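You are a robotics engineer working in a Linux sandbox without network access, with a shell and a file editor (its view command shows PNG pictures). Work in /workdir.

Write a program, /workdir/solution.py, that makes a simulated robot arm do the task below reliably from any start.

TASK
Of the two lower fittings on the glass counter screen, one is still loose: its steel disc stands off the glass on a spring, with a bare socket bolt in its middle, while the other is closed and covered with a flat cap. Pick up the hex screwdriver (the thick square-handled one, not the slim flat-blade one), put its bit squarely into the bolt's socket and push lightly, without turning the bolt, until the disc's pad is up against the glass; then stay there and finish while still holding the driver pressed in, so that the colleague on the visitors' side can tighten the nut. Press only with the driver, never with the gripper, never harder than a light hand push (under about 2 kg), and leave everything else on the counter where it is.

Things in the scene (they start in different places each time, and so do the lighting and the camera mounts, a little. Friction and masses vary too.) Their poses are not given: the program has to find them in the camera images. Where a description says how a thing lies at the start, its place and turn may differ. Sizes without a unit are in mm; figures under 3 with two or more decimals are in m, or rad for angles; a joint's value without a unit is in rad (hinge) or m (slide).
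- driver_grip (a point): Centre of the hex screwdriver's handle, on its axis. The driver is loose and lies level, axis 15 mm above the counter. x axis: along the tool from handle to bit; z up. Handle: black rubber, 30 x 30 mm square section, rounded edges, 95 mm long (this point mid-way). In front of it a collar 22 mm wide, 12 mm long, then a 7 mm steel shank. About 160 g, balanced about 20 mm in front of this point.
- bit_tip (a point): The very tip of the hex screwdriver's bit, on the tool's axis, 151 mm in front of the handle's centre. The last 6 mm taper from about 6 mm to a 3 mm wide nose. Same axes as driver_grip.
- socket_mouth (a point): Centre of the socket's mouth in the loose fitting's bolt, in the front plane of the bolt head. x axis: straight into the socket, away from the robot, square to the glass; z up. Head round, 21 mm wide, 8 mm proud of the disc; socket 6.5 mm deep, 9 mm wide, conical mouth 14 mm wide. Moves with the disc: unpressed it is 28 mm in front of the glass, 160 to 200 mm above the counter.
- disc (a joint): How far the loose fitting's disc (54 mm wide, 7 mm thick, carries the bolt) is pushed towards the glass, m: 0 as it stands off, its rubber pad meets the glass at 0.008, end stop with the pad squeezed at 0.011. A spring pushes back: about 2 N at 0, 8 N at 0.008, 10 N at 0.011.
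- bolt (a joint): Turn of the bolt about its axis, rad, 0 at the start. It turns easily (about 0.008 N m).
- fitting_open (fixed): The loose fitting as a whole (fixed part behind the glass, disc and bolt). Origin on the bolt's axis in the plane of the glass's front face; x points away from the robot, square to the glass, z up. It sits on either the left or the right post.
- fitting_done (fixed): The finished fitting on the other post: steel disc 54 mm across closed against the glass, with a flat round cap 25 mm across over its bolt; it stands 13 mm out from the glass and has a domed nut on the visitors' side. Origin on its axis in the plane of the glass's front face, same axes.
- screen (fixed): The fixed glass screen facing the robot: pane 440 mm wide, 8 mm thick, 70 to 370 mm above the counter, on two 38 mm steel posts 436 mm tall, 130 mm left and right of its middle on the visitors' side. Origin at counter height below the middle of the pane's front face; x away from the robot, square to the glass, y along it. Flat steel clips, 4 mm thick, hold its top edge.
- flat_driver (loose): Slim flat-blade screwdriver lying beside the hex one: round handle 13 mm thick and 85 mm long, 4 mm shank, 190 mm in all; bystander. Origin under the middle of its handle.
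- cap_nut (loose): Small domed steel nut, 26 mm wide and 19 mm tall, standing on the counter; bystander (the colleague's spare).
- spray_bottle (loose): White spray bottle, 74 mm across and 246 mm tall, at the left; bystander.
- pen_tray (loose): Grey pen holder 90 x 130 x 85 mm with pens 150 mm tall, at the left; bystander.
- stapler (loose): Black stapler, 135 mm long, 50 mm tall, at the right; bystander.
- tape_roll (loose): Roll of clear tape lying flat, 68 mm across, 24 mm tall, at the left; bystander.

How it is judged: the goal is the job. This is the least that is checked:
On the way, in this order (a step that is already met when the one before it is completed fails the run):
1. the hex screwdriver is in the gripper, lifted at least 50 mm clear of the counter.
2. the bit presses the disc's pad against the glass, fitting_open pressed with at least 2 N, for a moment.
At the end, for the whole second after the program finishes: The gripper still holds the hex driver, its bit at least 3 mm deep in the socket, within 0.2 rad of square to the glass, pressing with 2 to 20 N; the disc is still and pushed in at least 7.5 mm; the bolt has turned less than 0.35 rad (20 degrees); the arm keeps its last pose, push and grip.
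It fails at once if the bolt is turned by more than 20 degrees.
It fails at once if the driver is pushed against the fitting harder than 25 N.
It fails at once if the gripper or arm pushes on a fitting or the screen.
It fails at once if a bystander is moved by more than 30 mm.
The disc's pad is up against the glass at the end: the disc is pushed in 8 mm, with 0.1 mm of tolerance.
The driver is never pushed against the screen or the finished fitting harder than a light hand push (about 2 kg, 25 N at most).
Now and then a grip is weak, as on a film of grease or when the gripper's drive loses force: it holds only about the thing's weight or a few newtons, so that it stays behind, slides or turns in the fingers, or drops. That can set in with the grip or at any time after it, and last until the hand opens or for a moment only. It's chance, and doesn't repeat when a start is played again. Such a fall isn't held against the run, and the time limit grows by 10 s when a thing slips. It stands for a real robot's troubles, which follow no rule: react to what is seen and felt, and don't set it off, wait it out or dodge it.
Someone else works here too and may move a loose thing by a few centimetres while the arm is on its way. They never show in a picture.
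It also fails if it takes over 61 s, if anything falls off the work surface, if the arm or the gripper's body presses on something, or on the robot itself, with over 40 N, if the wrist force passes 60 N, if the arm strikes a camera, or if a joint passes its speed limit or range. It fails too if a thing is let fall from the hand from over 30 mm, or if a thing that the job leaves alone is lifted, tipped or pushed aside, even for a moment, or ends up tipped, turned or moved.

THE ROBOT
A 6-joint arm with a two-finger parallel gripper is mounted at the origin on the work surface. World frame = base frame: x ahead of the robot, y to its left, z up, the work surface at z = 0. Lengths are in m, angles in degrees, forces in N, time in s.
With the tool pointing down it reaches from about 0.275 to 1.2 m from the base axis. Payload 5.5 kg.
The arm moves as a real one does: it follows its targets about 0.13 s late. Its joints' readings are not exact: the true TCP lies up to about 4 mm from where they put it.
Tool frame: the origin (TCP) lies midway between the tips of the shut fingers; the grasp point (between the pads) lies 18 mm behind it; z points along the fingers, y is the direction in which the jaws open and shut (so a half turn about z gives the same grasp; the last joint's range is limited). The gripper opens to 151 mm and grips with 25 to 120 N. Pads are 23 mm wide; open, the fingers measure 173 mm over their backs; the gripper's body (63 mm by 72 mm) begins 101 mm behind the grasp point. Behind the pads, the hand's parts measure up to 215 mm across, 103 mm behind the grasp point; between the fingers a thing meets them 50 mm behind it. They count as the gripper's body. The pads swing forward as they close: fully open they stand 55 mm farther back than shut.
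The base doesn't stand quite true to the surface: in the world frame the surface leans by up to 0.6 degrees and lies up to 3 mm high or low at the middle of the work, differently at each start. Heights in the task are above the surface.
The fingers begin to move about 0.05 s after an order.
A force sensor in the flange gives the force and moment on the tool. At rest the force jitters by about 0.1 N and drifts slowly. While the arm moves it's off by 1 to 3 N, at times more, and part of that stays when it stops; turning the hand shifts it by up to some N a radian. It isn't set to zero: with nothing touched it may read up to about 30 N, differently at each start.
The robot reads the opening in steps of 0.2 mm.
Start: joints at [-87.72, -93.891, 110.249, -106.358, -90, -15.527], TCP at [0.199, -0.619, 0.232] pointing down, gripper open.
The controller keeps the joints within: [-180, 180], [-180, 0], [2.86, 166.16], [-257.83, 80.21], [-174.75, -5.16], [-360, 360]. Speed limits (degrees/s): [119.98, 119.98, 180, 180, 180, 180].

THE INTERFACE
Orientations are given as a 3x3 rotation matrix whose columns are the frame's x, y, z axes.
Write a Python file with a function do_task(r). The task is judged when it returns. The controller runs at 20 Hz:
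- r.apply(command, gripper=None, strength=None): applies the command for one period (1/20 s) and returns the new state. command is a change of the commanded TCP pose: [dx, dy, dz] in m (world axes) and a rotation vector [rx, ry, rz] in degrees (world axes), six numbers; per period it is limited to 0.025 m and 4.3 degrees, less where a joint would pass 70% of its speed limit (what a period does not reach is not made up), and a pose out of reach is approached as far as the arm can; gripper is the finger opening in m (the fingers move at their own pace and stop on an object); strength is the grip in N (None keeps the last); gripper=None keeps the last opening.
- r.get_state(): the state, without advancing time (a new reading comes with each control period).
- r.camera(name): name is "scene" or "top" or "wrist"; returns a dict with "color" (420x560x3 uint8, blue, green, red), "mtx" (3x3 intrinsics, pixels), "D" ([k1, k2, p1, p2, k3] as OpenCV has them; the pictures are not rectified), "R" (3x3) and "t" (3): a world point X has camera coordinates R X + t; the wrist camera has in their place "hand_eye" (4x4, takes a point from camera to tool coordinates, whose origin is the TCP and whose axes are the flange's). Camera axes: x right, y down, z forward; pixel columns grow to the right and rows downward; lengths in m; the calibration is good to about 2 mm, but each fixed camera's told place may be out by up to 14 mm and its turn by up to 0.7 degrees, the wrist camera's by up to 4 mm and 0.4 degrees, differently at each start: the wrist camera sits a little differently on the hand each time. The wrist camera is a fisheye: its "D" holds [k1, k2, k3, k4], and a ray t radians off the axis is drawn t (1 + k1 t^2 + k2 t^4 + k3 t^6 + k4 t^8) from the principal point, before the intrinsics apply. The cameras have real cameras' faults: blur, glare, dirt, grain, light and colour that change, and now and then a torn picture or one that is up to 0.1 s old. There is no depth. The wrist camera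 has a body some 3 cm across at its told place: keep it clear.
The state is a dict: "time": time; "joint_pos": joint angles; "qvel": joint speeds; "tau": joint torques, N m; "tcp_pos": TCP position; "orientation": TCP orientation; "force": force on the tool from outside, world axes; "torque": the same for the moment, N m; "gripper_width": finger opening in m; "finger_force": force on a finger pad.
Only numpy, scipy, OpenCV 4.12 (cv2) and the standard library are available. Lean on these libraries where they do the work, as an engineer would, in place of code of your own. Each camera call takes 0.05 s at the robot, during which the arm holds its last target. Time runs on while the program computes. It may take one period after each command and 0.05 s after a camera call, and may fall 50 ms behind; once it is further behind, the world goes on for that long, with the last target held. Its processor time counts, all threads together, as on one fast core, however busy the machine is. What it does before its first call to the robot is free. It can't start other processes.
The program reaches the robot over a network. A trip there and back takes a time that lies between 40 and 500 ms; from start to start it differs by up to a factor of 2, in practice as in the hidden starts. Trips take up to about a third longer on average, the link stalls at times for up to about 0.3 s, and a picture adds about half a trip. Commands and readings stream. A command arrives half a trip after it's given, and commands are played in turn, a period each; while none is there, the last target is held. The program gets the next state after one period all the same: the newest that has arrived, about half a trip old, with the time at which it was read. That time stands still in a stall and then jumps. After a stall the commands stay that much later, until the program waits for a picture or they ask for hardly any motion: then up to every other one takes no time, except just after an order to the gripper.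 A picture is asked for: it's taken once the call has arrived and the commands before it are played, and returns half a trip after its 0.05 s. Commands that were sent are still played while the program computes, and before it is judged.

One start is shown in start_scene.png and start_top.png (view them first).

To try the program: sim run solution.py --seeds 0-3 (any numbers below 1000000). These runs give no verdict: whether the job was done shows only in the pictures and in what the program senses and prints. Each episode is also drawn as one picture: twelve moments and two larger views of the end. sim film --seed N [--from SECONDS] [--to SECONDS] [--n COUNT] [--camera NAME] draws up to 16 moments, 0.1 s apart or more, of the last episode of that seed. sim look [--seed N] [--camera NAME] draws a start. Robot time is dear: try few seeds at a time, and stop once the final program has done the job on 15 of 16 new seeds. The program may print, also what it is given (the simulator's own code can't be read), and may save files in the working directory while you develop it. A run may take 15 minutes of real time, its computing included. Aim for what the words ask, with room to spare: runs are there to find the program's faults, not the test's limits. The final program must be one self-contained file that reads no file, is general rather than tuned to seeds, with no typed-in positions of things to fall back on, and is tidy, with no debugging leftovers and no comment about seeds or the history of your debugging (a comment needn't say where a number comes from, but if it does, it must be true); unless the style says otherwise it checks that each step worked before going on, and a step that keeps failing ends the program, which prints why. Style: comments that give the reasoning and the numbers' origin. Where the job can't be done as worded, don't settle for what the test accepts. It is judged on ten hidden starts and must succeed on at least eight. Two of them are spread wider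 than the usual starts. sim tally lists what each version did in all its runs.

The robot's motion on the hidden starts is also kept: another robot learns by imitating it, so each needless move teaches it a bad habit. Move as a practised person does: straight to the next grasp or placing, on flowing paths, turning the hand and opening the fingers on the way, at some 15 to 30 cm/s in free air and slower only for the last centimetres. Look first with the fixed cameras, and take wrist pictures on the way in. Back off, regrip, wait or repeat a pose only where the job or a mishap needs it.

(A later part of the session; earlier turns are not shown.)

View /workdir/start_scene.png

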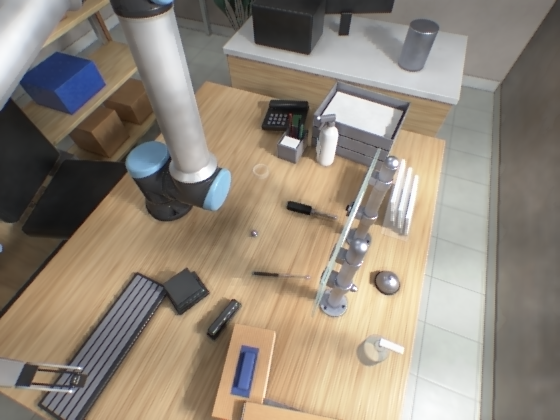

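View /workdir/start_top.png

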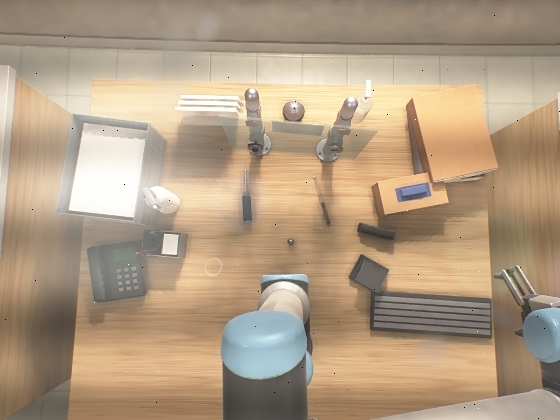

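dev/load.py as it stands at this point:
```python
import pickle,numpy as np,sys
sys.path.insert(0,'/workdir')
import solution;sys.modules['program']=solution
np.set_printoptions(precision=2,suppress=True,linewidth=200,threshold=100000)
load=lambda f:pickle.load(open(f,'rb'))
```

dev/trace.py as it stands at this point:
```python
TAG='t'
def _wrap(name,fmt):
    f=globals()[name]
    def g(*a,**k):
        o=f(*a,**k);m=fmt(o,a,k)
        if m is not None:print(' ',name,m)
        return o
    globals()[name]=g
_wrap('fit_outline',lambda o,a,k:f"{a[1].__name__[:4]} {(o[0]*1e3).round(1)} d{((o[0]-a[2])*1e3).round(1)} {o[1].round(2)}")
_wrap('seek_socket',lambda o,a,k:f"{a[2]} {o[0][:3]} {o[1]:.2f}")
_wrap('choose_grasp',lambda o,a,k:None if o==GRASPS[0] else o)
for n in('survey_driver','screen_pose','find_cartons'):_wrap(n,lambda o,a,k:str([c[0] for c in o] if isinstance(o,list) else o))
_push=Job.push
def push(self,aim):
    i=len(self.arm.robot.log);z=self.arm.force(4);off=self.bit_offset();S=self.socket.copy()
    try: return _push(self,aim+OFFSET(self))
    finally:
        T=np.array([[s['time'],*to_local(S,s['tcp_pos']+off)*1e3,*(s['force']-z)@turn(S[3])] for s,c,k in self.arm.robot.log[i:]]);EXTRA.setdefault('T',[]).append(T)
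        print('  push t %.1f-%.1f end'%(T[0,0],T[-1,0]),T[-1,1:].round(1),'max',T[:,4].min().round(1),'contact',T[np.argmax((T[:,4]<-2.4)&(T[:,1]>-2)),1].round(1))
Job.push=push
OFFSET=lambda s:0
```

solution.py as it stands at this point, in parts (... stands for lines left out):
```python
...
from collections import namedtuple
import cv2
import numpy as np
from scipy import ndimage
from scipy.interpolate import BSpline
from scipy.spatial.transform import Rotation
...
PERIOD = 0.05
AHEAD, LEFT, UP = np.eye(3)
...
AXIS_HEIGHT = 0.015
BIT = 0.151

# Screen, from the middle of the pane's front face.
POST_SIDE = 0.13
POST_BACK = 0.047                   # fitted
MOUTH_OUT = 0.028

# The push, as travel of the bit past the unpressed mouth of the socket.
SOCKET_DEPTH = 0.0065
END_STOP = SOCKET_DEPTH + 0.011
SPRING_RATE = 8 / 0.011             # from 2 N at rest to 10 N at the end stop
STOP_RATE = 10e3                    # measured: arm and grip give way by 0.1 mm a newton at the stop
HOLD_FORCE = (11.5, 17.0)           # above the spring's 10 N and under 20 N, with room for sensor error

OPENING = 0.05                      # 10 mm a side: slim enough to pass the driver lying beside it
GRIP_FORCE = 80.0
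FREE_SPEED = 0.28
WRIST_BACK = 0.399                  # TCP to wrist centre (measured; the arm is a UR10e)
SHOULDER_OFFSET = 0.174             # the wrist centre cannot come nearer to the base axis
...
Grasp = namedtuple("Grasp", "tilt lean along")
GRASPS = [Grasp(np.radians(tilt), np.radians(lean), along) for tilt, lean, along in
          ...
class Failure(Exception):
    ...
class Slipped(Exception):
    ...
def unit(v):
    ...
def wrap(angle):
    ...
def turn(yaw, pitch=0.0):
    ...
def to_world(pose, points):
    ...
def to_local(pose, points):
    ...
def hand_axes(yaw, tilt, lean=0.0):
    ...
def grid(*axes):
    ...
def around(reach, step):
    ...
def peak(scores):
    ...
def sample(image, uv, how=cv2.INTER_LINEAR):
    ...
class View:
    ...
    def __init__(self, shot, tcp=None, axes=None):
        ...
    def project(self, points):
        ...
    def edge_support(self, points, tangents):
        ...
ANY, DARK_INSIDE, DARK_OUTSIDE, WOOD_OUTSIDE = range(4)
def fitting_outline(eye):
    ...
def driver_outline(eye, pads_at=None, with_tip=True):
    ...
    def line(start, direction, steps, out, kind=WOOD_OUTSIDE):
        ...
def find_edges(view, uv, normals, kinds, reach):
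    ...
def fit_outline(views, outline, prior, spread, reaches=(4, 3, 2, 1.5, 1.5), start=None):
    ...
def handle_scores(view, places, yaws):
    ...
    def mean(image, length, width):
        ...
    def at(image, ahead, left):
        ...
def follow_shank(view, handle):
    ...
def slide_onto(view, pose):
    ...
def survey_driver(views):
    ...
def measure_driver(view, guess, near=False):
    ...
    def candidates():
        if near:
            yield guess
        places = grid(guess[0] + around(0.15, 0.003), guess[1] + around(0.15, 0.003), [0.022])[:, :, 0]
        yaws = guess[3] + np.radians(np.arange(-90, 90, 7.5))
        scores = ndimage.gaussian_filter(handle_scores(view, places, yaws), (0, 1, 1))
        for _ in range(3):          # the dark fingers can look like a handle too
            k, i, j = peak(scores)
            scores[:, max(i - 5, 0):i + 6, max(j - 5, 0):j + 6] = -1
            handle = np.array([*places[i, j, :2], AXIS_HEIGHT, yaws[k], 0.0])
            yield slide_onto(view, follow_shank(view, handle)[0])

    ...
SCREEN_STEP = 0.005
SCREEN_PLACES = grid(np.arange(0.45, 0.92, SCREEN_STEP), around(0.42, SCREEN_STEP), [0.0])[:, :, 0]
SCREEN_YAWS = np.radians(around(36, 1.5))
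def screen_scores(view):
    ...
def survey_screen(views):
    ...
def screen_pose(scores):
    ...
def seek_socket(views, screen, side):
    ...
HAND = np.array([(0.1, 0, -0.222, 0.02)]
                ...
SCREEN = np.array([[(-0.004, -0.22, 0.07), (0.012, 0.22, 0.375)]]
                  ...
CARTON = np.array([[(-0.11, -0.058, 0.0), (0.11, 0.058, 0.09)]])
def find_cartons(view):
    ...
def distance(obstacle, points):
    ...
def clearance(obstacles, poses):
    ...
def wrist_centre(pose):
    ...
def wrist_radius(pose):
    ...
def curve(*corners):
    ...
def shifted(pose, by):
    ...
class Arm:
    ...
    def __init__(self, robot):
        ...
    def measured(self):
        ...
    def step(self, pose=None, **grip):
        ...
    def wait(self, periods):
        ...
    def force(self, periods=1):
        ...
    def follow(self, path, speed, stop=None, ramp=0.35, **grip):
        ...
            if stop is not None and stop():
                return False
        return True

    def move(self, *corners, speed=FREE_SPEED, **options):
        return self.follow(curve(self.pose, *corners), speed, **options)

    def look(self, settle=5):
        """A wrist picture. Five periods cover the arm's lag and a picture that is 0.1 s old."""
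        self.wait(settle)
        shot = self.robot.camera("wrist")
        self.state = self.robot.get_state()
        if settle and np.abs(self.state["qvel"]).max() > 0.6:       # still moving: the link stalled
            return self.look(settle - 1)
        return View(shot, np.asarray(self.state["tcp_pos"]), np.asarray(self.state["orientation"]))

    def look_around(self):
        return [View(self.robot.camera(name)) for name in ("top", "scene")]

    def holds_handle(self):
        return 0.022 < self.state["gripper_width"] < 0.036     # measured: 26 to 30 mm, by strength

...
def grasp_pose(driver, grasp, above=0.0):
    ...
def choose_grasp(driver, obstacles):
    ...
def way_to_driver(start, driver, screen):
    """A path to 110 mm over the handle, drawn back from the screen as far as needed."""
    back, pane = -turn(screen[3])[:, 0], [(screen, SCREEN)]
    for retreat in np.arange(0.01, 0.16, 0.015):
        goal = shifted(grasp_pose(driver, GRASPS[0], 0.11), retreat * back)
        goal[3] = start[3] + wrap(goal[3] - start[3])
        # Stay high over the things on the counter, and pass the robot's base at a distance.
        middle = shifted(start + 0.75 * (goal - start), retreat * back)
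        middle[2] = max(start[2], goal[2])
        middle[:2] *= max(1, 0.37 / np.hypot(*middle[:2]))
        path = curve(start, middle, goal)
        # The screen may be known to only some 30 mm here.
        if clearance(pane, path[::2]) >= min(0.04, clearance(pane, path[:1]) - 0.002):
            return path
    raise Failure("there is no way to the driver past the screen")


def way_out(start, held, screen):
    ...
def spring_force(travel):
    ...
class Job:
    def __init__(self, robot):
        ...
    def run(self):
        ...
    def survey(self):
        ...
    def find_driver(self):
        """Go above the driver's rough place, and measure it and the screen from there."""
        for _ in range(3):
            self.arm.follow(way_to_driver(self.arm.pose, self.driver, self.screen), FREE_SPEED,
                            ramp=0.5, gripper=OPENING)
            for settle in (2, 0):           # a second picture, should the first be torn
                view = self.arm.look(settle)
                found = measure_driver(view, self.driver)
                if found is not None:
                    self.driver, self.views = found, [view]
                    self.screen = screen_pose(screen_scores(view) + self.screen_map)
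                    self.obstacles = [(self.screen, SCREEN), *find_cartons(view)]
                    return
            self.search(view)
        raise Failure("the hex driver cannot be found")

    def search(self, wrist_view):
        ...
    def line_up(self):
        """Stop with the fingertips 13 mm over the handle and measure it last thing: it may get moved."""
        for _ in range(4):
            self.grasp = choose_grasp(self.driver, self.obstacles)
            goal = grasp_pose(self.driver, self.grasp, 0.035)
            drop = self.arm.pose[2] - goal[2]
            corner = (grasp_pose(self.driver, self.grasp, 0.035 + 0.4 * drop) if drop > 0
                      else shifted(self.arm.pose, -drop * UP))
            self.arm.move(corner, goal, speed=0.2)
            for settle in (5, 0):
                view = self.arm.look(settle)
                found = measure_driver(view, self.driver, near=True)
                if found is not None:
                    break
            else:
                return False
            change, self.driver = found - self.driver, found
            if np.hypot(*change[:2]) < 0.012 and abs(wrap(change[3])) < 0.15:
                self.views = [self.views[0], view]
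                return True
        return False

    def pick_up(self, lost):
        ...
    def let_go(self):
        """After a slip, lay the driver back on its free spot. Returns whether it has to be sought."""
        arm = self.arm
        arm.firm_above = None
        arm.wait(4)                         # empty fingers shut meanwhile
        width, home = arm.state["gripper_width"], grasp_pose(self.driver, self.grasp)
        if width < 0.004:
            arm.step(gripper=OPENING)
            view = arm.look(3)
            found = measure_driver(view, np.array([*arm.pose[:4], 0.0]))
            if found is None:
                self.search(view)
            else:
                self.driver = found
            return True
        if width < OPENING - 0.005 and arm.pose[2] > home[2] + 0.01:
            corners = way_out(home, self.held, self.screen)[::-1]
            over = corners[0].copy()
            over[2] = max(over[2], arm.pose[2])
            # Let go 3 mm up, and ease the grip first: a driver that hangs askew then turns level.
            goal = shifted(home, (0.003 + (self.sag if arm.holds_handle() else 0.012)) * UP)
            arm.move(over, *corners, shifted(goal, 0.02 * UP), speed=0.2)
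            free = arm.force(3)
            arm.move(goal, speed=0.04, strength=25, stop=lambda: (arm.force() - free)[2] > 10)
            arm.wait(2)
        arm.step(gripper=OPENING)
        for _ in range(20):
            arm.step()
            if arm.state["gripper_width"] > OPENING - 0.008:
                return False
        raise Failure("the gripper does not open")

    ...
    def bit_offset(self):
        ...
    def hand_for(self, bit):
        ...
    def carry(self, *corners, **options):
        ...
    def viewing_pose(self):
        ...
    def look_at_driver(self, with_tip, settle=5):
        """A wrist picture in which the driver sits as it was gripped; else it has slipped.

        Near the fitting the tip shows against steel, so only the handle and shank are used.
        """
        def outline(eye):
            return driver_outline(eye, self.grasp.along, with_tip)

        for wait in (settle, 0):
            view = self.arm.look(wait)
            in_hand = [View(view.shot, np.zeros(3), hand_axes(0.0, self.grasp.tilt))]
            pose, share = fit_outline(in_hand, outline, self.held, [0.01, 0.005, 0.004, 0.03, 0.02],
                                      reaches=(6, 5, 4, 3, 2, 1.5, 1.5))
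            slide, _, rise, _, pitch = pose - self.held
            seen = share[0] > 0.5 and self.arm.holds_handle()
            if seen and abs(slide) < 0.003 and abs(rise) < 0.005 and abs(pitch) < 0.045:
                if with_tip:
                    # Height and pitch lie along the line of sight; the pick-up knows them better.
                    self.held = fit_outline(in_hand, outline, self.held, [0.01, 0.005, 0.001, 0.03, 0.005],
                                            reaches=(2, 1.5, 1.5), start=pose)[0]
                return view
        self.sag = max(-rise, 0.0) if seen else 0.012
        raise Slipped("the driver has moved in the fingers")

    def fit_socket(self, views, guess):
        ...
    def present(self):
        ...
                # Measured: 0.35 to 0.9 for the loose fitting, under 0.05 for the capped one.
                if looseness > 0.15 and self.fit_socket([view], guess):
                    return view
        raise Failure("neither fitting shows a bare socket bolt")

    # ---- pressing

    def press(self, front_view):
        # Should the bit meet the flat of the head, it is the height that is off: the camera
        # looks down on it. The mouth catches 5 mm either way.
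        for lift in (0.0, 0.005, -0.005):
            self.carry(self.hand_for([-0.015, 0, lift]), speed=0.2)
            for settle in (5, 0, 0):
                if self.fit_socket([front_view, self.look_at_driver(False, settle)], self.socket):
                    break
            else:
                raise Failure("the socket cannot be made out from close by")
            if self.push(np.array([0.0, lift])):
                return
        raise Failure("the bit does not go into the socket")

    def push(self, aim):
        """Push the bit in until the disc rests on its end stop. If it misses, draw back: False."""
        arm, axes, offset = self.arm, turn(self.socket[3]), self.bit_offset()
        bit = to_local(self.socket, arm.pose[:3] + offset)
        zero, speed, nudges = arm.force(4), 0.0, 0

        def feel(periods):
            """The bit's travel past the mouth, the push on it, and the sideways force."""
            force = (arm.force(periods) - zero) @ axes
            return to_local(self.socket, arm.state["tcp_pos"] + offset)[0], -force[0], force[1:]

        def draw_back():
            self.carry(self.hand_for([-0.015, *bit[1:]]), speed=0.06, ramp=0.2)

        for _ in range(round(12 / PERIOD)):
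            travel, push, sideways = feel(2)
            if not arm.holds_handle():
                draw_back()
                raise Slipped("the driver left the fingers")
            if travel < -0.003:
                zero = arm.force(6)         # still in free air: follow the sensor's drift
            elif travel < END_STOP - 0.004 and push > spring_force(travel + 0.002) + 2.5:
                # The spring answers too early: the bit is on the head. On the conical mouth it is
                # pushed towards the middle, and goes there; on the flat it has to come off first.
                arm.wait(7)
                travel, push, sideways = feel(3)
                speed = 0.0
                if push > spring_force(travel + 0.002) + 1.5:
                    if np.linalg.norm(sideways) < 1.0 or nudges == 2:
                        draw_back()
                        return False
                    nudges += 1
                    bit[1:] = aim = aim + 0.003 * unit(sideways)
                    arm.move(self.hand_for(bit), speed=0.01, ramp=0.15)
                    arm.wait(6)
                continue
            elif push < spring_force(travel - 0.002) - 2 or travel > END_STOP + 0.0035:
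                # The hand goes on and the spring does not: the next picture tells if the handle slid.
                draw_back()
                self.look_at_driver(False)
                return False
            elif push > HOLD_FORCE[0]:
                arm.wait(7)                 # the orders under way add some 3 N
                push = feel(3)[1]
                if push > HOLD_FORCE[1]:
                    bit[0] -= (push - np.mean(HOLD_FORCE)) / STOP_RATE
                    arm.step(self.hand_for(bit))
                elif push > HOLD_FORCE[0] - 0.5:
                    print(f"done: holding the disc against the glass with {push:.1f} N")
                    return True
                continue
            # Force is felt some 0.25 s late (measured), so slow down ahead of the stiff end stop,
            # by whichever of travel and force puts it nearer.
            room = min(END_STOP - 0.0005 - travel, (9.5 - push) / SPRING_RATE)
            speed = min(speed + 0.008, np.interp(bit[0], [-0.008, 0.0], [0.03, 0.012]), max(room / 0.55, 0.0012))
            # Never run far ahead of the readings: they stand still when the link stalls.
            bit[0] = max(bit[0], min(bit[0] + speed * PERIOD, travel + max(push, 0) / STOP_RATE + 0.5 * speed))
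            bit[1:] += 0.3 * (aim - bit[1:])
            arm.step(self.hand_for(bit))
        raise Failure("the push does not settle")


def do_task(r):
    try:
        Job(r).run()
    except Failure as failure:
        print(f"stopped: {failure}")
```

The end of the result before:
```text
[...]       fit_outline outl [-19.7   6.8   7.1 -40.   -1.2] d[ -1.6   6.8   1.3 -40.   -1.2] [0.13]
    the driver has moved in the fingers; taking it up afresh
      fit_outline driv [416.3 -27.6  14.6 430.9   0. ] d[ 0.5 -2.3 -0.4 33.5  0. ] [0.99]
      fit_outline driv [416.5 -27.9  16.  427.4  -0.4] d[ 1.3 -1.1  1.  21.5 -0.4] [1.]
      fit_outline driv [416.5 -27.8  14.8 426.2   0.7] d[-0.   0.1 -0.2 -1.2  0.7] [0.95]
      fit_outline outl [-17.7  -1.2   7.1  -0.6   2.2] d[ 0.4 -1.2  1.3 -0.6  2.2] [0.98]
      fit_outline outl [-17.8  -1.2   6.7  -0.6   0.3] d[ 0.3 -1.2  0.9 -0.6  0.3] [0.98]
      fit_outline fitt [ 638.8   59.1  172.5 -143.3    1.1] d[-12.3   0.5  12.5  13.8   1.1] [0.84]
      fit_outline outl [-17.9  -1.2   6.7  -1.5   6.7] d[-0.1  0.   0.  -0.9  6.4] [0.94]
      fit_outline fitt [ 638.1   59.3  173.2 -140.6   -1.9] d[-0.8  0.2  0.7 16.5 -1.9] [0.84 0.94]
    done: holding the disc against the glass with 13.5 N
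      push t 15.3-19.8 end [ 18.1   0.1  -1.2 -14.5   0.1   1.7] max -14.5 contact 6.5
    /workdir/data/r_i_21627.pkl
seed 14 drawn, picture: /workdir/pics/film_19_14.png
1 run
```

```bash
cd /workdir; cat > dev/t13.py <<'E'
from load import *
import cv2
for f in('13930','32348'):
    log,shots,E=load(f'data/r_i_{f}.pkl');T=E['T'][0];print(T[T[:,1]>-2][::2])
log,shots,E=load('data/r_i_51750.pkl')
i=[n for n,l in enumerate(log) if l[2].get('gripper')==0][0]
for s,c,k in log[i-12:i+28]: print(round(s['time'],2),s['tcp_pos']*1e3,c[:3]*1e3,s['force'],round(s['gripper_width'],4),round(s['finger_force'],1),k)
print([(s[0],s[2]['time']) for s in shots])
W=[s[1]['color'] for s in shots if s[0]=='wrist'];cv2.imwrite('pics/m.png',np.vstack([np.hstack(W[i:i+3]) for i in(0,3)]))
E
python3 dev/t13.py
```

View /workdir/pics/m.png

```text
[[ 11.18  -1.63   3.03  -3.13  -0.34  -0.07  -0.42]
 [ 11.28  -0.17   3.05  -3.15  -0.38  -0.06  -0.52]
 [ 11.38   0.99   3.06  -3.16  -0.47   0.14  -0.61]
 [ 11.48   2.25   2.99  -3.16  -2.58  -1.01   0.67]
 [ 11.58   3.42   2.95  -3.15  -2.89  -1.14   1.14]
 [ 11.67   4.39   2.94  -3.17  -4.04  -0.59   0.97]
 [ 11.78   5.63   2.94  -3.21  -4.4   -0.57   1.41]
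 [ 11.87   6.42   2.94  -3.24  -4.98  -1.03   1.43]
 [ 11.98   6.71   2.95  -3.26  -5.47  -0.93   1.36]
 [ 12.08   6.76   2.97  -3.22  -5.41  -0.79   1.48]
 [ 12.18   6.81   2.97  -3.26  -5.61  -0.85   1.37]
 [ 12.28   7.35   2.96  -3.29  -5.88  -1.22   1.31]
 [ 12.38   8.24   2.94  -3.3   -6.46  -0.99   1.95]
 [ 12.48   9.42   2.95  -3.34  -7.35  -1.11   1.65]
 [ 12.58  10.49   2.95  -3.38  -8.03  -1.13   1.82]
 [ 12.68  11.43   2.95  -3.41  -8.33  -1.47   1.91]
 [ 12.78  12.21   2.95  -3.44  -8.81  -1.2    2.47]
 [ 12.88  12.82   2.95  -3.46  -9.33  -1.44   2.66]
 [ 12.96  13.19   2.95  -3.48  -9.38  -1.2    2.67]
 [ 12.96  13.19   2.95  -3.48  -9.38  -1.2    2.67]
 [ 13.18  13.88   2.96  -3.46 -10.25  -1.07   2.67]
 [ 13.28  14.     2.97  -3.54 -11.82  -1.05   2.95]
 [ 13.38  14.11   2.98  -3.63 -13.53  -1.08   3.28]
 [ 13.48  14.18   2.99  -3.69 -14.09  -1.37   3.5 ]
 [ 13.58  14.22   2.99  -3.73 -15.06  -1.25   3.55]
 [ 13.68  14.23   2.99  -3.74 -15.15  -1.09   3.7 ]]
[[10.98 -1.54  0.04  7.21 -0.24 -0.18  0.03]
 [11.08 -0.11  0.05  7.25 -0.4  -0.04 -0.52]
 [11.19  1.1   0.06  7.16 -2.94 -0.5  -0.4 ]
 [11.28  2.16  0.07  7.13 -3.94 -0.18  0.07]
 [11.38  3.26  0.08  7.09 -4.65  0.19  0.19]
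 [11.48  3.74  0.08  7.07 -4.56 -0.1   0.4 ]
 [11.59  3.86  0.09  7.06 -4.64 -0.07  0.9 ]
 [11.69  3.88  0.1   7.06 -4.59  0.02  0.65]
 [11.78  3.87  0.13  7.12 -4.73  0.01  0.5 ]
 [11.88  3.83  0.27  7.52 -4.58 -0.44 -0.1 ]
 [11.98  3.77  0.52  8.14 -4.28 -0.85 -1.  ]
 [12.09  3.74  0.89  8.93 -4.22 -0.48 -1.35]
 [12.18  3.75  1.08  9.44 -4.35 -0.54 -1.17]
 [12.29  3.76  1.17  9.64 -4.23 -0.54 -1.3 ]
 [12.38  3.75  1.19  9.66 -4.43 -0.59 -1.47]
 [12.49  3.75  1.2   9.67 -4.27 -0.45 -1.19]
 [12.59  3.74  1.19  9.67 -4.5  -0.47 -1.35]
 [12.69  3.74  1.19  9.67 -4.48 -0.63 -1.28]
 [12.79  3.74  1.19  9.67 -4.48 -0.48 -1.45]
 [12.88  3.52  1.15  9.67 -3.79 -0.24 -1.  ]
 [12.98  1.22  1.17  9.78 -1.2   0.3  -1.22]
 [13.08 -1.93  1.15 10.07  0.23 -0.35 -0.09]]
7.66 [458.24 112.27  44.5 ] [-0.02  0.03 -0.48] [1.09 8.54 3.37] 0.0501 0.0 {}
7.72 [458.26 112.27  44.47] [-0.07  0.1  -1.92] [1.   8.65 3.35] 0.0501 0.0 {}
7.76 [458.29 112.27  44.44] [-0.1   0.14 -3.84] [0.98 8.76 3.81] 0.0501 0.0 {}
7.82 [458.34 112.27  44.1 ] [-0.09  0.13 -5.29] [1.17 9.01 3.78] 0.0501 0.0 {}
7.87 [458.37 112.29  43.11] [-0.07  0.09 -5.77] [0.65 9.35 4.2 ] 0.0501 0.0 {}
7.91 [458.44 112.33  41.5 ] [-0.04  0.05 -5.77] [1.2  8.42 4.5 ] 0.0501 0.0 {}
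7.95 [458.47 112.41  38.92] [-0.02  0.02 -5.29] [1.26 8.17 4.17] 0.0501 0.0 {}
8.01 [458.4  112.53  33.86] [-0.01  0.01 -3.85] [1.21 8.55 3.66] 0.0501 0.0 {}
8.06 [458.19 112.65  28.63] [-0.    0.   -1.92] [0.42 8.28 3.53] 0.0501 0.0 {}
8.11 [458.09 112.71  23.34] [-0.   -0.   -0.48] [0.47 8.73 2.88] 0.0501 0.0 {}
8.16 [458.02 112.75  18.54] [0. 0. 0.] [1.23 8.49 2.33] 0.0501 0.0 {}
8.22 [457.74 112.83  14.16] [0. 0. 0.] [0.64 8.78 1.84] 0.0501 0.0 {}
8.26 [457.63 112.87  12.18] [0. 0. 0.] [0.85 9.09 2.19] 0.0501 0.0 {'gripper': 0.0, 'strength': 25}
8.32 [457.62 112.88  10.72] [0. 0. 0.] [1.1  9.01 2.9 ] 0.0501 0.0 {}
8.36 [457.69 112.87  10.3 ] [0. 0. 0.] [0.82 9.08 2.75] 0.0494 0.0 {}
8.41 [457.76 112.84  10.05] [0. 0. 0.] [1.19 8.95 2.84] 0.0424 0.0 {}
8.46 [457.79 112.88   9.93] [0. 0. 0.] [ 2.02 10.69  3.51] 0.0345 0.2 {}
8.51 [458.01 112.81  10.05] [0. 0. 0.] [2.16 9.35 8.01] 0.0289 24.9 {}
8.61 [458.1 112.8  10.1] [-0.    0.01  0.51] [-2.35  8.86 10.08] 0.0289 25.4 {}
8.66 [458.1 112.8  10.1] [-0.03  0.04  2.26] [-2.36  9.   10.31] 0.0289 25.4 {}
8.71 [458.09 112.79  10.1 ] [-0.22  0.32  5.23] [1.57 8.79 4.03] 0.0287 25.3 {}
8.76 [457.87 112.83  10.17] [-0.87  1.26  8.61] [0.56 8.48 1.73] 0.0293 12.6 {}
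8.81 [457.69 112.86  11.  ] [-2.17  3.14 11.08] [0.73 8.56 1.1 ] 0.0297 4.6 {}
8.86 [457.44 112.98  13.45] [-3.8   5.48 11.7 ] [1.09 7.81 1.11] 0.0297 3.9 {}
8.92 [456.85 113.75  19.34] [-5.02  7.25 10.53] [ 0.59  7.6  -0.02] 0.0297 3.3 {'strength': 80.0}
8.96 [456.01 115.08  25.73] [-5.18  7.47  8.17] [-0.63  6.45 -0.07] 0.0297 2.5 {}
9.01 [454.18 118.07  35.23] [-5.18  7.47  6.62] [2.23 6.68 2.13] 0.0263 0.0 {}
9.06 [451.19 122.82  45.54] [-5.18  7.47  5.58] [2.25 7.62 4.33] 0.0135 0.0 {}
9.11 [447.24 128.9   55.37] [0. 0. 0.] [0.42 5.56 4.42] 0.0015 0.0 {}
9.16 [442.63 135.75  63.97] [0. 0. 0.] [0.69 7.42 4.32] 0.0 0.0 {}
9.21 [437.82 142.71  71.1 ] [0. 0. 0.] [-0.8  10.64  5.7 ] 0.0 0.0 {}
9.26 [434.34 147.73  75.84] [0. 0. 0.] [-1.06 10.66  4.18] -0.0 0.0 {}
9.31 [432.33 150.46  78.29] [0. 0. 0.] [-1.24 10.01  3.8 ] -0.0 0.0 {'gripper': 0.05}
9.36 [431.27 151.77  79.4 ] [0. 0. 0.] [-0.48  9.12  3.09] -0.0 0.0 {}
9.41 [430.72 152.35  79.86] [0. 0. 0.] [-0.05  9.4   2.85] -0.0 0.0 {}
9.45 [430.5  152.57  80.03] [0. 0. 0.] [0.05 9.09 3.14] 0.0051 0.0 {}
9.7 [430.22 152.75  80.14] [ 0.01 -0.11  0.15] [0.44 8.49 3.06] 0.0449 0.0 {'gripper': 0.05}
9.75 [430.22 152.75  80.15] [ 0.04 -0.5   0.7 ] [0.5  8.72 3.19] 0.0499 0.0 {}
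9.8 [430.22 152.74  80.15] [ 0.1  -1.28  1.77] [0.3  8.6  3.24] 0.0501 0.0 {}
9.85 [430.22 152.65  80.21] [ 0.23 -2.41  3.27] [0.35 8.8  2.96] 0.0501 0.0 {}
[('top', 0.1417), ('scene', 0.3333), ('wrist', 4.475), ('wrist', 4.6417), ('top', 4.8167), ('scene', 4.9917), ('wrist', 6.0667), ('wrist', 6.2667), ('wrist', 7.6), ('wrist', 9.65), ('wrist', 10.625), ('wrist', 10.8583), ('wrist', 12.1083), ('wrist', 14.6083), ('wrist', 15.0083), ('wrist', 16.2917), ('wrist', 20.0417), ('wrist', 20.2083), ('wrist', 24.4417), ('wrist', 27.075), ('wrist', 28.3583)]
```

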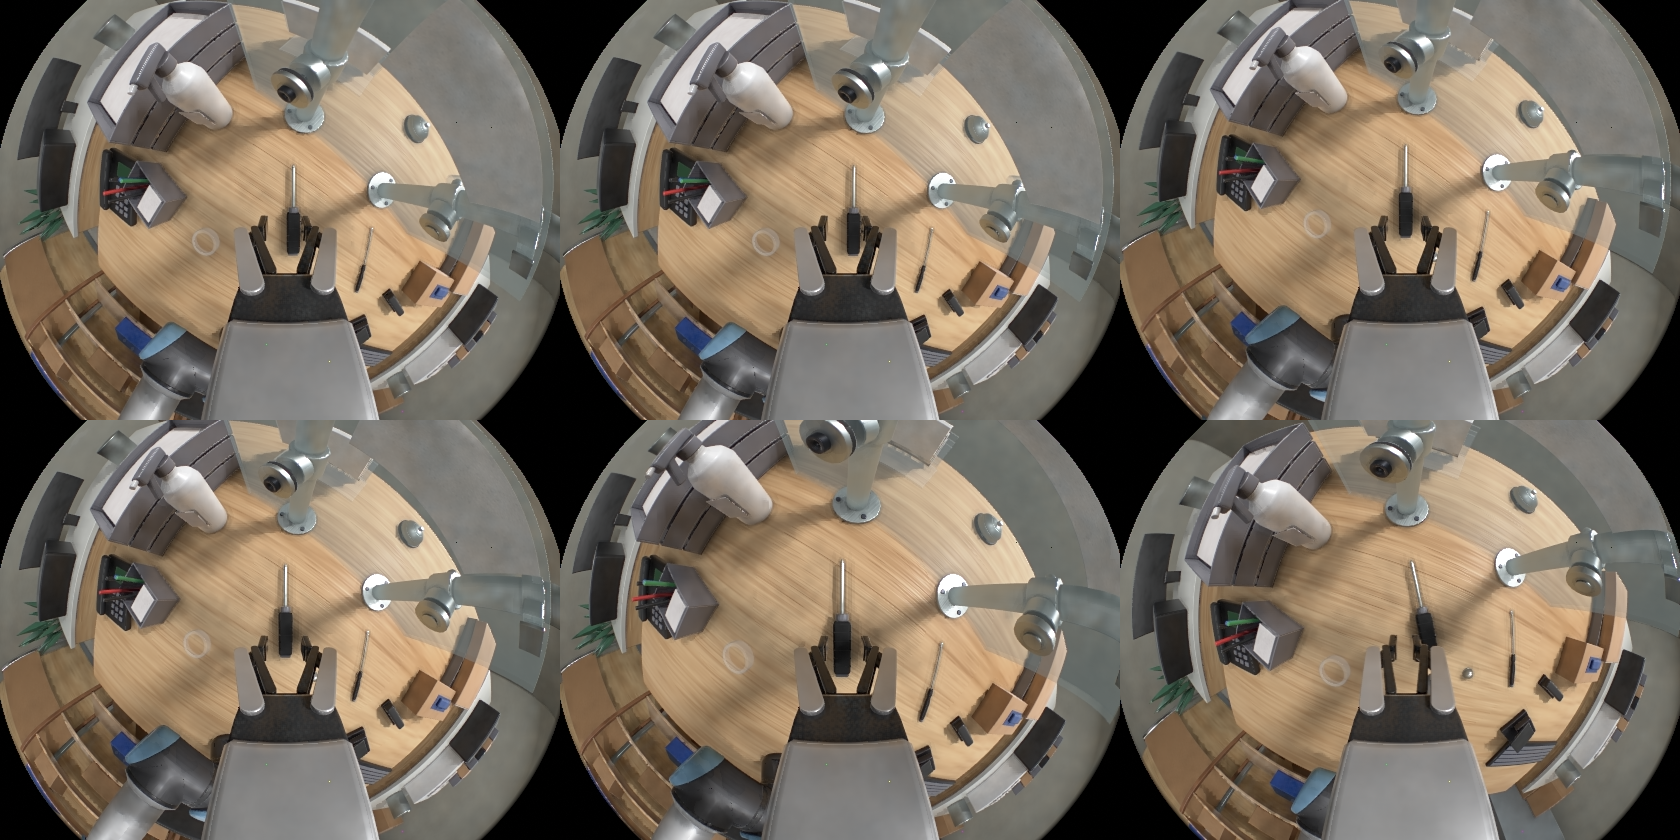

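```bash
cd /workdir; python3 - <<'E'
s=open('solution.py').read()
def rep(a,b,n=1):
    global s
    assert s.count(a)==n,(a,s.count(a));s=s.replace(a,b)
a=s.index("    def press(self");b=s.index("def do_task")
s=s[:a]+'''    def press(self, front_view):
        aim = np.zeros(2)
        # After a miss with no hint of its side, it is the height that is off, as the camera looks
        # down on the bit. The mouth catches 5 mm either way.
        other_heights = [0.006, -0.006]
        for _ in range(4):
            self.carry(self.hand_for([-STAND_OFF, *aim]), speed=0.2)
            for settle in (5, 0, 0):
                if self.fit_socket([front_view, self.look_at_driver(False, settle)], self.socket):
                    break
            else:
                raise Failure("the socket cannot be made out from close by")
            seated, hint = self.push(aim)
            if seated:
                return
            # Straight back first: a bit dragged across the head would turn the bolt.
            self.carry(self.hand_for([-STAND_OFF, *aim]), speed=0.06)
            if hint is not None:
                aim = aim + 0.004 * hint
            else:
                self.look_at_driver(False)      # a handle that slid feels like a miss too
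                if not other_heights:
                    break
                aim = np.array([0.0, other_heights.pop(0)])
        raise Slipped("the bit misses the socket, so the driver may sit askew")

    def push(self, aim):
        """Push the bit in until the disc rests on its end stop.

        Returns whether it is seated and, if it is not, the direction to the socket if that was felt.
        """
        arm, axes, offset = self.arm, turn(self.socket[3]), self.bit_offset()
        bit = to_local(self.socket, arm.pose[:3] + offset)
        zero, speed = arm.force(4), 0.0

        def feel(periods):
            """The bit's travel past the mouth, the push on it, and the sideways force on it."""
            force = (arm.force(periods) - zero) @ axes
            # The arm sags under the push, which adds 0.15 of it upwards (measured).
            sideways = force[1:] + [0.0, 0.15 * force[0]]
            return to_local(self.socket, arm.state["tcp_pos"] + offset)[0], -force[0], sideways

        def too_early(travel, push):
            """The spring answers 2 mm too soon: the bit rests on the head, not in the socket."""
            return travel < 0.009 and push > max(2 + SPRING_RATE * (travel - SOCKET_DEPTH + 0.002), 2.0)

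        for _ in range(round(10 / PERIOD)):
            travel, push, _ = feel(2)
            if travel < -0.003:
                zero = arm.force(6)             # still in free air: follow the sensor's drift
            if not arm.holds_handle() or push < spring_force(travel - 0.002) - 2 or travel > END_STOP + 0.003:
                return False, None              # the hand goes on and the spring does not answer
            if push > HOLD_FORCE[0] or too_early(travel, push - 0.4):
                arm.wait(7)                     # at the end stop, the orders under way add some 3 N
                travel, push, sideways = feel(3)
                speed, at_stop = 0.0, push > HOLD_FORCE[0] - 0.5
                # Seated, the stop comes 0.7 mm late, as the grip gives way (measured, to 0.3 mm).
                # On the conical mouth it comes 4 mm sooner, on the disc's face 2 mm later.
                late = travel - END_STOP - 0.0007
                if too_early(travel, push) or (at_stop and late < -0.002):
                    return False, unit(sideways) if np.linalg.norm(sideways) > 0.5 + 0.05 * push else None
                if push > HOLD_FORCE[1]:
                    bit[0] -= (push - np.mean(HOLD_FORCE)) / STOP_RATE
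                    arm.step(self.hand_for(bit))
                    continue
                if at_stop:
                    if late < 0.0015:
                        print(f"done: the bit is in the socket and holds the disc to the glass with {push:.1f} N")
                    return late < 0.0015, None
            # Force is felt some 0.25 s late (measured), so slow down ahead of the stiff end stop,
            # by whichever of travel and force puts it nearer.
            room = min(END_STOP - travel, (9.5 - push) / SPRING_RATE)
            speed = min(speed + 0.008, np.interp(bit[0], [-0.008, 0.0], [0.03, 0.012]), max(room / 0.55, 0.0012))
            # Never run far ahead of the readings: they stand still when the link stalls.
            bit[0] = max(bit[0], min(bit[0] + speed * PERIOD, travel + max(push, 0) / STOP_RATE + 0.5 * speed))
            bit[1:] += 0.3 * (aim - bit[1:])
            arm.step(self.hand_for(bit))
        return False, None


'''+s[b:]
rep('''SOCKET_DEPTH = 0.0065
''','''STAND_OFF = 0.015                   # where the last picture is taken
SOCKET_DEPTH = 0.0065
''')
rep('''            seen = share[0] > 0.5 and self.arm.holds_handle()
            if seen and abs(slide) < 0.003 and abs(rise) < 0.005 and abs(pitch) < 0.045:''','''            seen = share[0] > 0.5 and self.arm.holds_handle()
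            # Measured in a good grip: up to 1 mm of slide since the pick-up and 0.6 mm since the
            # first such picture, 2 mm of rise and 0.02 of pitch.
            in_place = abs(slide) < (0.003 if with_tip else 0.0015) and abs(rise) < 0.005 and abs(pitch) < 0.045
            if seen and in_place and self.arm.state["finger_force"] > 10:''')
rep('raise Slipped("the driver has moved in the fingers")','raise Slipped("the grip has gone weak" if seen and in_place else "the driver has moved in the fingers")')
rep('''    """A path to 110 mm over the handle, drawn back from the screen as far as needed."""''','''    """A path to 110 mm over the handle, drawn back from the screen as far as needed.

    It ends 70 mm short of the handle, so that the fingers do not hide it from the camera.
    """''')
rep('''    for retreat in np.arange(0.01, 0.16, 0.015):
        goal = shifted(grasp_pose(driver, GRASPS[0], 0.11), retreat * back)''','''    for retreat in np.arange(0.0, 0.18, 0.015):
        goal = shifted(grasp_pose(driver, GRASPS[0], 0.11), retreat * back - 0.07 * turn(driver[3])[:, 0])
        goal[:2] *= max(1, 0.32 / np.hypot(*goal[:2]))''')
rep("        for _ in range(3):          # the dark fingers","        for _ in range(5):          # the dark fingers")
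rep("            scores[:, max(i - 5, 0):i + 6, max(j - 5, 0):j + 6] = -1","            scores[:, max(i - 6, 0):i + 7, max(j - 6, 0):j + 7] = -1")
a=s.index("    def look(self");b=s.index("    def look_around")
s=s[:a]+'''    def look(self, settle, exact=True):
        """A wrist picture. Settling for five periods covers the arm's lag and a picture 0.1 s old."""
        self.wait(settle)
        for _ in range(3):
            shot = self.robot.camera("wrist")
            self.state = self.robot.get_state()
            still = np.abs(self.state["qvel"]).max() < 0.6
            if still or not exact:
                break
        if still and np.linalg.norm(self.state["tcp_pos"] - self.pose[:3]) > 0.002:
            self.pose = self.measured()     # what the controller cuts off an order is not made up
        return View(shot, np.asarray(self.state["tcp_pos"]), np.asarray(self.state["orientation"]))

'''+s[b:]
rep('''                view = self.arm.look(settle)
                found = measure_driver(view, self.driver)
''','''                view = self.arm.look(settle, exact=False)
                found = measure_driver(view, self.driver)
''')
rep('''            if found is None:
                self.search(view)
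            else:
                self.driver = found
            return True
''','''            if found is None:
                self.search(view)
                return True
            # If it just stayed behind, the hand can go straight back down to it.
            self.driver, over = found, grasp_pose(found, GRASPS[0], 0.035)
            return (np.hypot(*(over - arm.pose)[:2]) > 0.1
                    or clearance(self.obstacles, curve(arm.pose, over)[::4]) < 0.015)
''')
open('solution.py','w').write(s)
t=open('dev/trace.py').read().replace("try: return _push(self,aim+OFFSET(self))","try:\n        self.socket=S.copy();self.socket[:3]=to_world(S,[0,*(np.zeros(2)+OFFSET(self))]);o=_push(self,aim);print('  ->',aim,o);return o")
open('dev/trace.py','w').write(t)
E
mk(){ (cat solution.py dev/rec.py dev/trace.py dev/inj.py; echo "$1") > dev/run.py; sim run dev/run.py --seeds $2 | grep -v "survey_\|screen_pose\|cartons\|seek_"; }
mk "OFF=[.003,-.003];MODE=''" 15; mk "OFF=[0,.0075];MODE=''" 94;  mk "OFF=[0,.0045];MODE=''" 98
```

```text
seed 15: ran (19.42 s, 0.54 s of it while the program computed)
  peaks (forces smoothed over 0.04 s; joint_speed as a share of its limit): {'wrist_N': 13.92, 'joint_speed': 0.59}
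  printed:
      fit_outline driv [ 411.7  -14.4   10.5 2439.5    0.6] d[ -2.4  -1.1  -4.5 163.    0.6] [0.29]
      fit_outline driv [ 485.1 -144.    14.9 -658.4    1.1] d[-0.7 -0.  -0.1  0.8  1.1] [0.95]
      choose_grasp Grasp(tilt=np.float64(0.3490658503988659), lean=np.float64(0.12217304763960307), along=0.0)
      fit_outline driv [ 484.3 -144.2   12.5 -657.6    2.2] d[-0.8 -0.2 -2.5  0.8  2.2] [0.89]
      fit_outline outl [  2.3   2.    7.2 -18.5   7. ] d[  2.3   2.    4.3 -18.5   7. ] [0.88]
      fit_outline outl [  2.4   2.    4.6 -18.4   0.4] d[  2.5   2.    1.7 -18.4   0.4] [0.87]
      fit_outline fitt [ 525.7  -61.2  186.9 -182.1    3.1] d[-8.8  1.7  9.4  1.1  3.1] [0.86]
      fit_outline outl [  2.3   2.9   7.4 -25.9   6.1] d[-0.1  0.9  2.8 -7.5  5.6] [0.89]
      fit_outline fitt [ 525.5  -61.2  187.1 -180.5    1.8] d[-0.2  0.   0.2  2.8  1.8] [0.86 0.84]
      -> [0. 0.] (False, None)
      push t 9.6-11.3 end [ 6.9  3.  -3.3 -4.8 -0.7  0.5] max -4.9 contact 3.8
      fit_outline outl [  2.3   1.8   7.3 -16.2   5.3] d[-0.2 -0.1  2.8  2.2  4.9] [0.88]
      fit_outline outl [  2.3   2.9   7.4 -27.3   7.4] d[-0.1  1.   2.9 -8.9  6.9] [0.9]
      fit_outline fitt [ 525.2  -61.2  187.3 -180.2    1. ] d[-0.8 -3.   3.2  3.   1. ] [0.86 0.86]
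    done: the bit is in the socket and holds the disc to the glass with 13.6 N
      -> [0.    0.006] (np.True_, None)
      push t 13.3-18.0 end [ 19.3   3.    2.  -14.3  -1.6   0.7] max -14.3 contact 4.4
    /workdir/data/r_i_45174.pkl
seed 15 drawn, picture: /workdir/pics/film_20_15.png
1 run
seed 94: ran (27.13 s, 0.62 s of it while the program computed)
  peaks (forces smoothed over 0.04 s; joint_speed as a share of its limit): {'wrist_N': 13.57, 'joint_speed': 0.45}; upsets: ['driver was moved 22 mm at 2.5 s']
  printed:
      fit_outline driv [ 402.9 -221.4   14.1    6.2    1.2] d[ 0.   0.6 -0.9  1.9  1.2] [0.93]
      fit_outline driv [ 404.6 -220.8   15.7   -6.5    0.7] d[  1.7   0.5   0.7 -12.8   0.7] [0.97]
      fit_outline outl [-18.2   0.5   3.1  -2.  -13.7] d[ -0.2   0.5  -2.8  -2.  -13.7] [0.95]
      fit_outline outl [-18.    0.5   4.3  -2.2  -2.5] d[ 0.   0.5 -1.6 -2.2 -2.5] [0.95]
      fit_outline fitt [ 598.8  280.7  183.7 -183.2    0.5] d[-1.   0.1  1.2  0.   0.5] [0.97]
      fit_outline outl [-18.4   0.5   2.5  -3.   -1.2] d[-0.4 -0.  -1.7 -0.8  1.4] [0.89]
      fit_outline fitt [ 597.8  280.7  184.4 -186.8   -6. ] d[-1.   0.   0.8 -3.5 -6. ] [0.97 0.95]
      -> [0. 0.] (False, None)
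      push t 10.1-11.5 end [ 4.2 -0.1  7.1 -4.4 -1.1  0.8] max -4.7 contact 1.2
      fit_outline outl [-18.2   0.6   2.7  -4.3   2.2] d[-0.2  0.1 -1.5 -2.1  4.7] [0.91]
      fit_outline outl [-18.2   0.8   2.7  -5.8  -3.6] d[-0.2  0.3 -1.6 -3.7 -1.1] [0.93]
      fit_outline fitt [ 597.7  280.7  184.6 -187.4   -3.3] d[-0.1 -0.  -7.4 -4.1 -3.3] [0.97 0.95]
      -> [0.    0.006] (False, None)
      push t 13.4-19.1 end [ 20.5  -0.1  12.8 -10.1  -0.4   2.1] max -10.1 contact 8.9
      fit_outline outl [-18.2   0.6   2.3  -4.8   0.9] d[-0.2  0.1 -2.  -2.6  3.4] [0.89]
      fit_outline outl [-18.2   0.3   2.6  -1.2  -0.6] d[-0.2 -0.2 -1.7  1.   1.9] [0.89]
      fit_outline fitt [ 597.7  280.6  184.5 -184.8   -6. ] d[-0.  -0.  -7.5 -1.5 -6. ] [0.97 0.92]
    done: the bit is in the socket and holds the disc to the glass with 13.6 N
      -> [ 0.    -0.006] (np.True_, None)
      push t 21.3-25.7 end [ 18.6  -0.1   0.5 -13.6  -0.    2.2] max -13.6 contact 7.3
    /workdir/data/r_i_1461.pkl
seed 94 drawn, picture: /workdir/pics/film_21_94.png
1 run
seed 98: ran (15.33 s, 0.65 s of it while the program computed)
  peaks (forces smoothed over 0.04 s; joint_speed as a share of its limit): {'wrist_N': 16.22, 'joint_speed': 0.4}; upsets: ['driver was moved 30 mm at 2.8 s']
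  printed:
      fit_outline driv [ 440.8  -85.3   13.5 -327.4    1.2] d[-0.2 -0.2 -1.5 -3.3  1.2] [0.85]
      fit_outline driv [ 441.6  -86.5   16.9 -332.1   -0.8] d[ 0.7 -1.2  1.9 -4.7 -0.8] [1.]
      fit_outline outl [-18.3   1.4   6.    1.9   2.4] d[-0.1  1.4  0.2  1.9  2.4] [1.]
      fit_outline outl [-18.3   0.5   5.9  11.2   0.7] d[-0.2  0.5  0.2 11.2  0.7] [1.]
      fit_outline fitt [594.9 284.  174.8 -77.2  -0.9] d[-3.  -0.9  2.3  1.3 -0.9] [0.93]
      fit_outline outl [-18.6   1.5   5.    1.9   5.3] d[-0.3  1.  -0.9 -9.2  4.6] [0.98]
      fit_outline fitt [593.9 283.7 175.8 -80.9  -4.2] d[-1.1 -0.3  1.  -2.3 -4.2] [0.93 0.94]
    done: the bit is in the socket and holds the disc to the glass with 13.3 N
      -> [0. 0.] (np.True_, None)
      push t 9.7-13.9 end [ 18.5  -0.1   3.6 -14.3  -1.2   3.3] max -14.3 contact 7.3
    /workdir/data/r_i_8714.pkl
seed 98 drawn, picture: /workdir/pics/film_22_98.png
1 run
```

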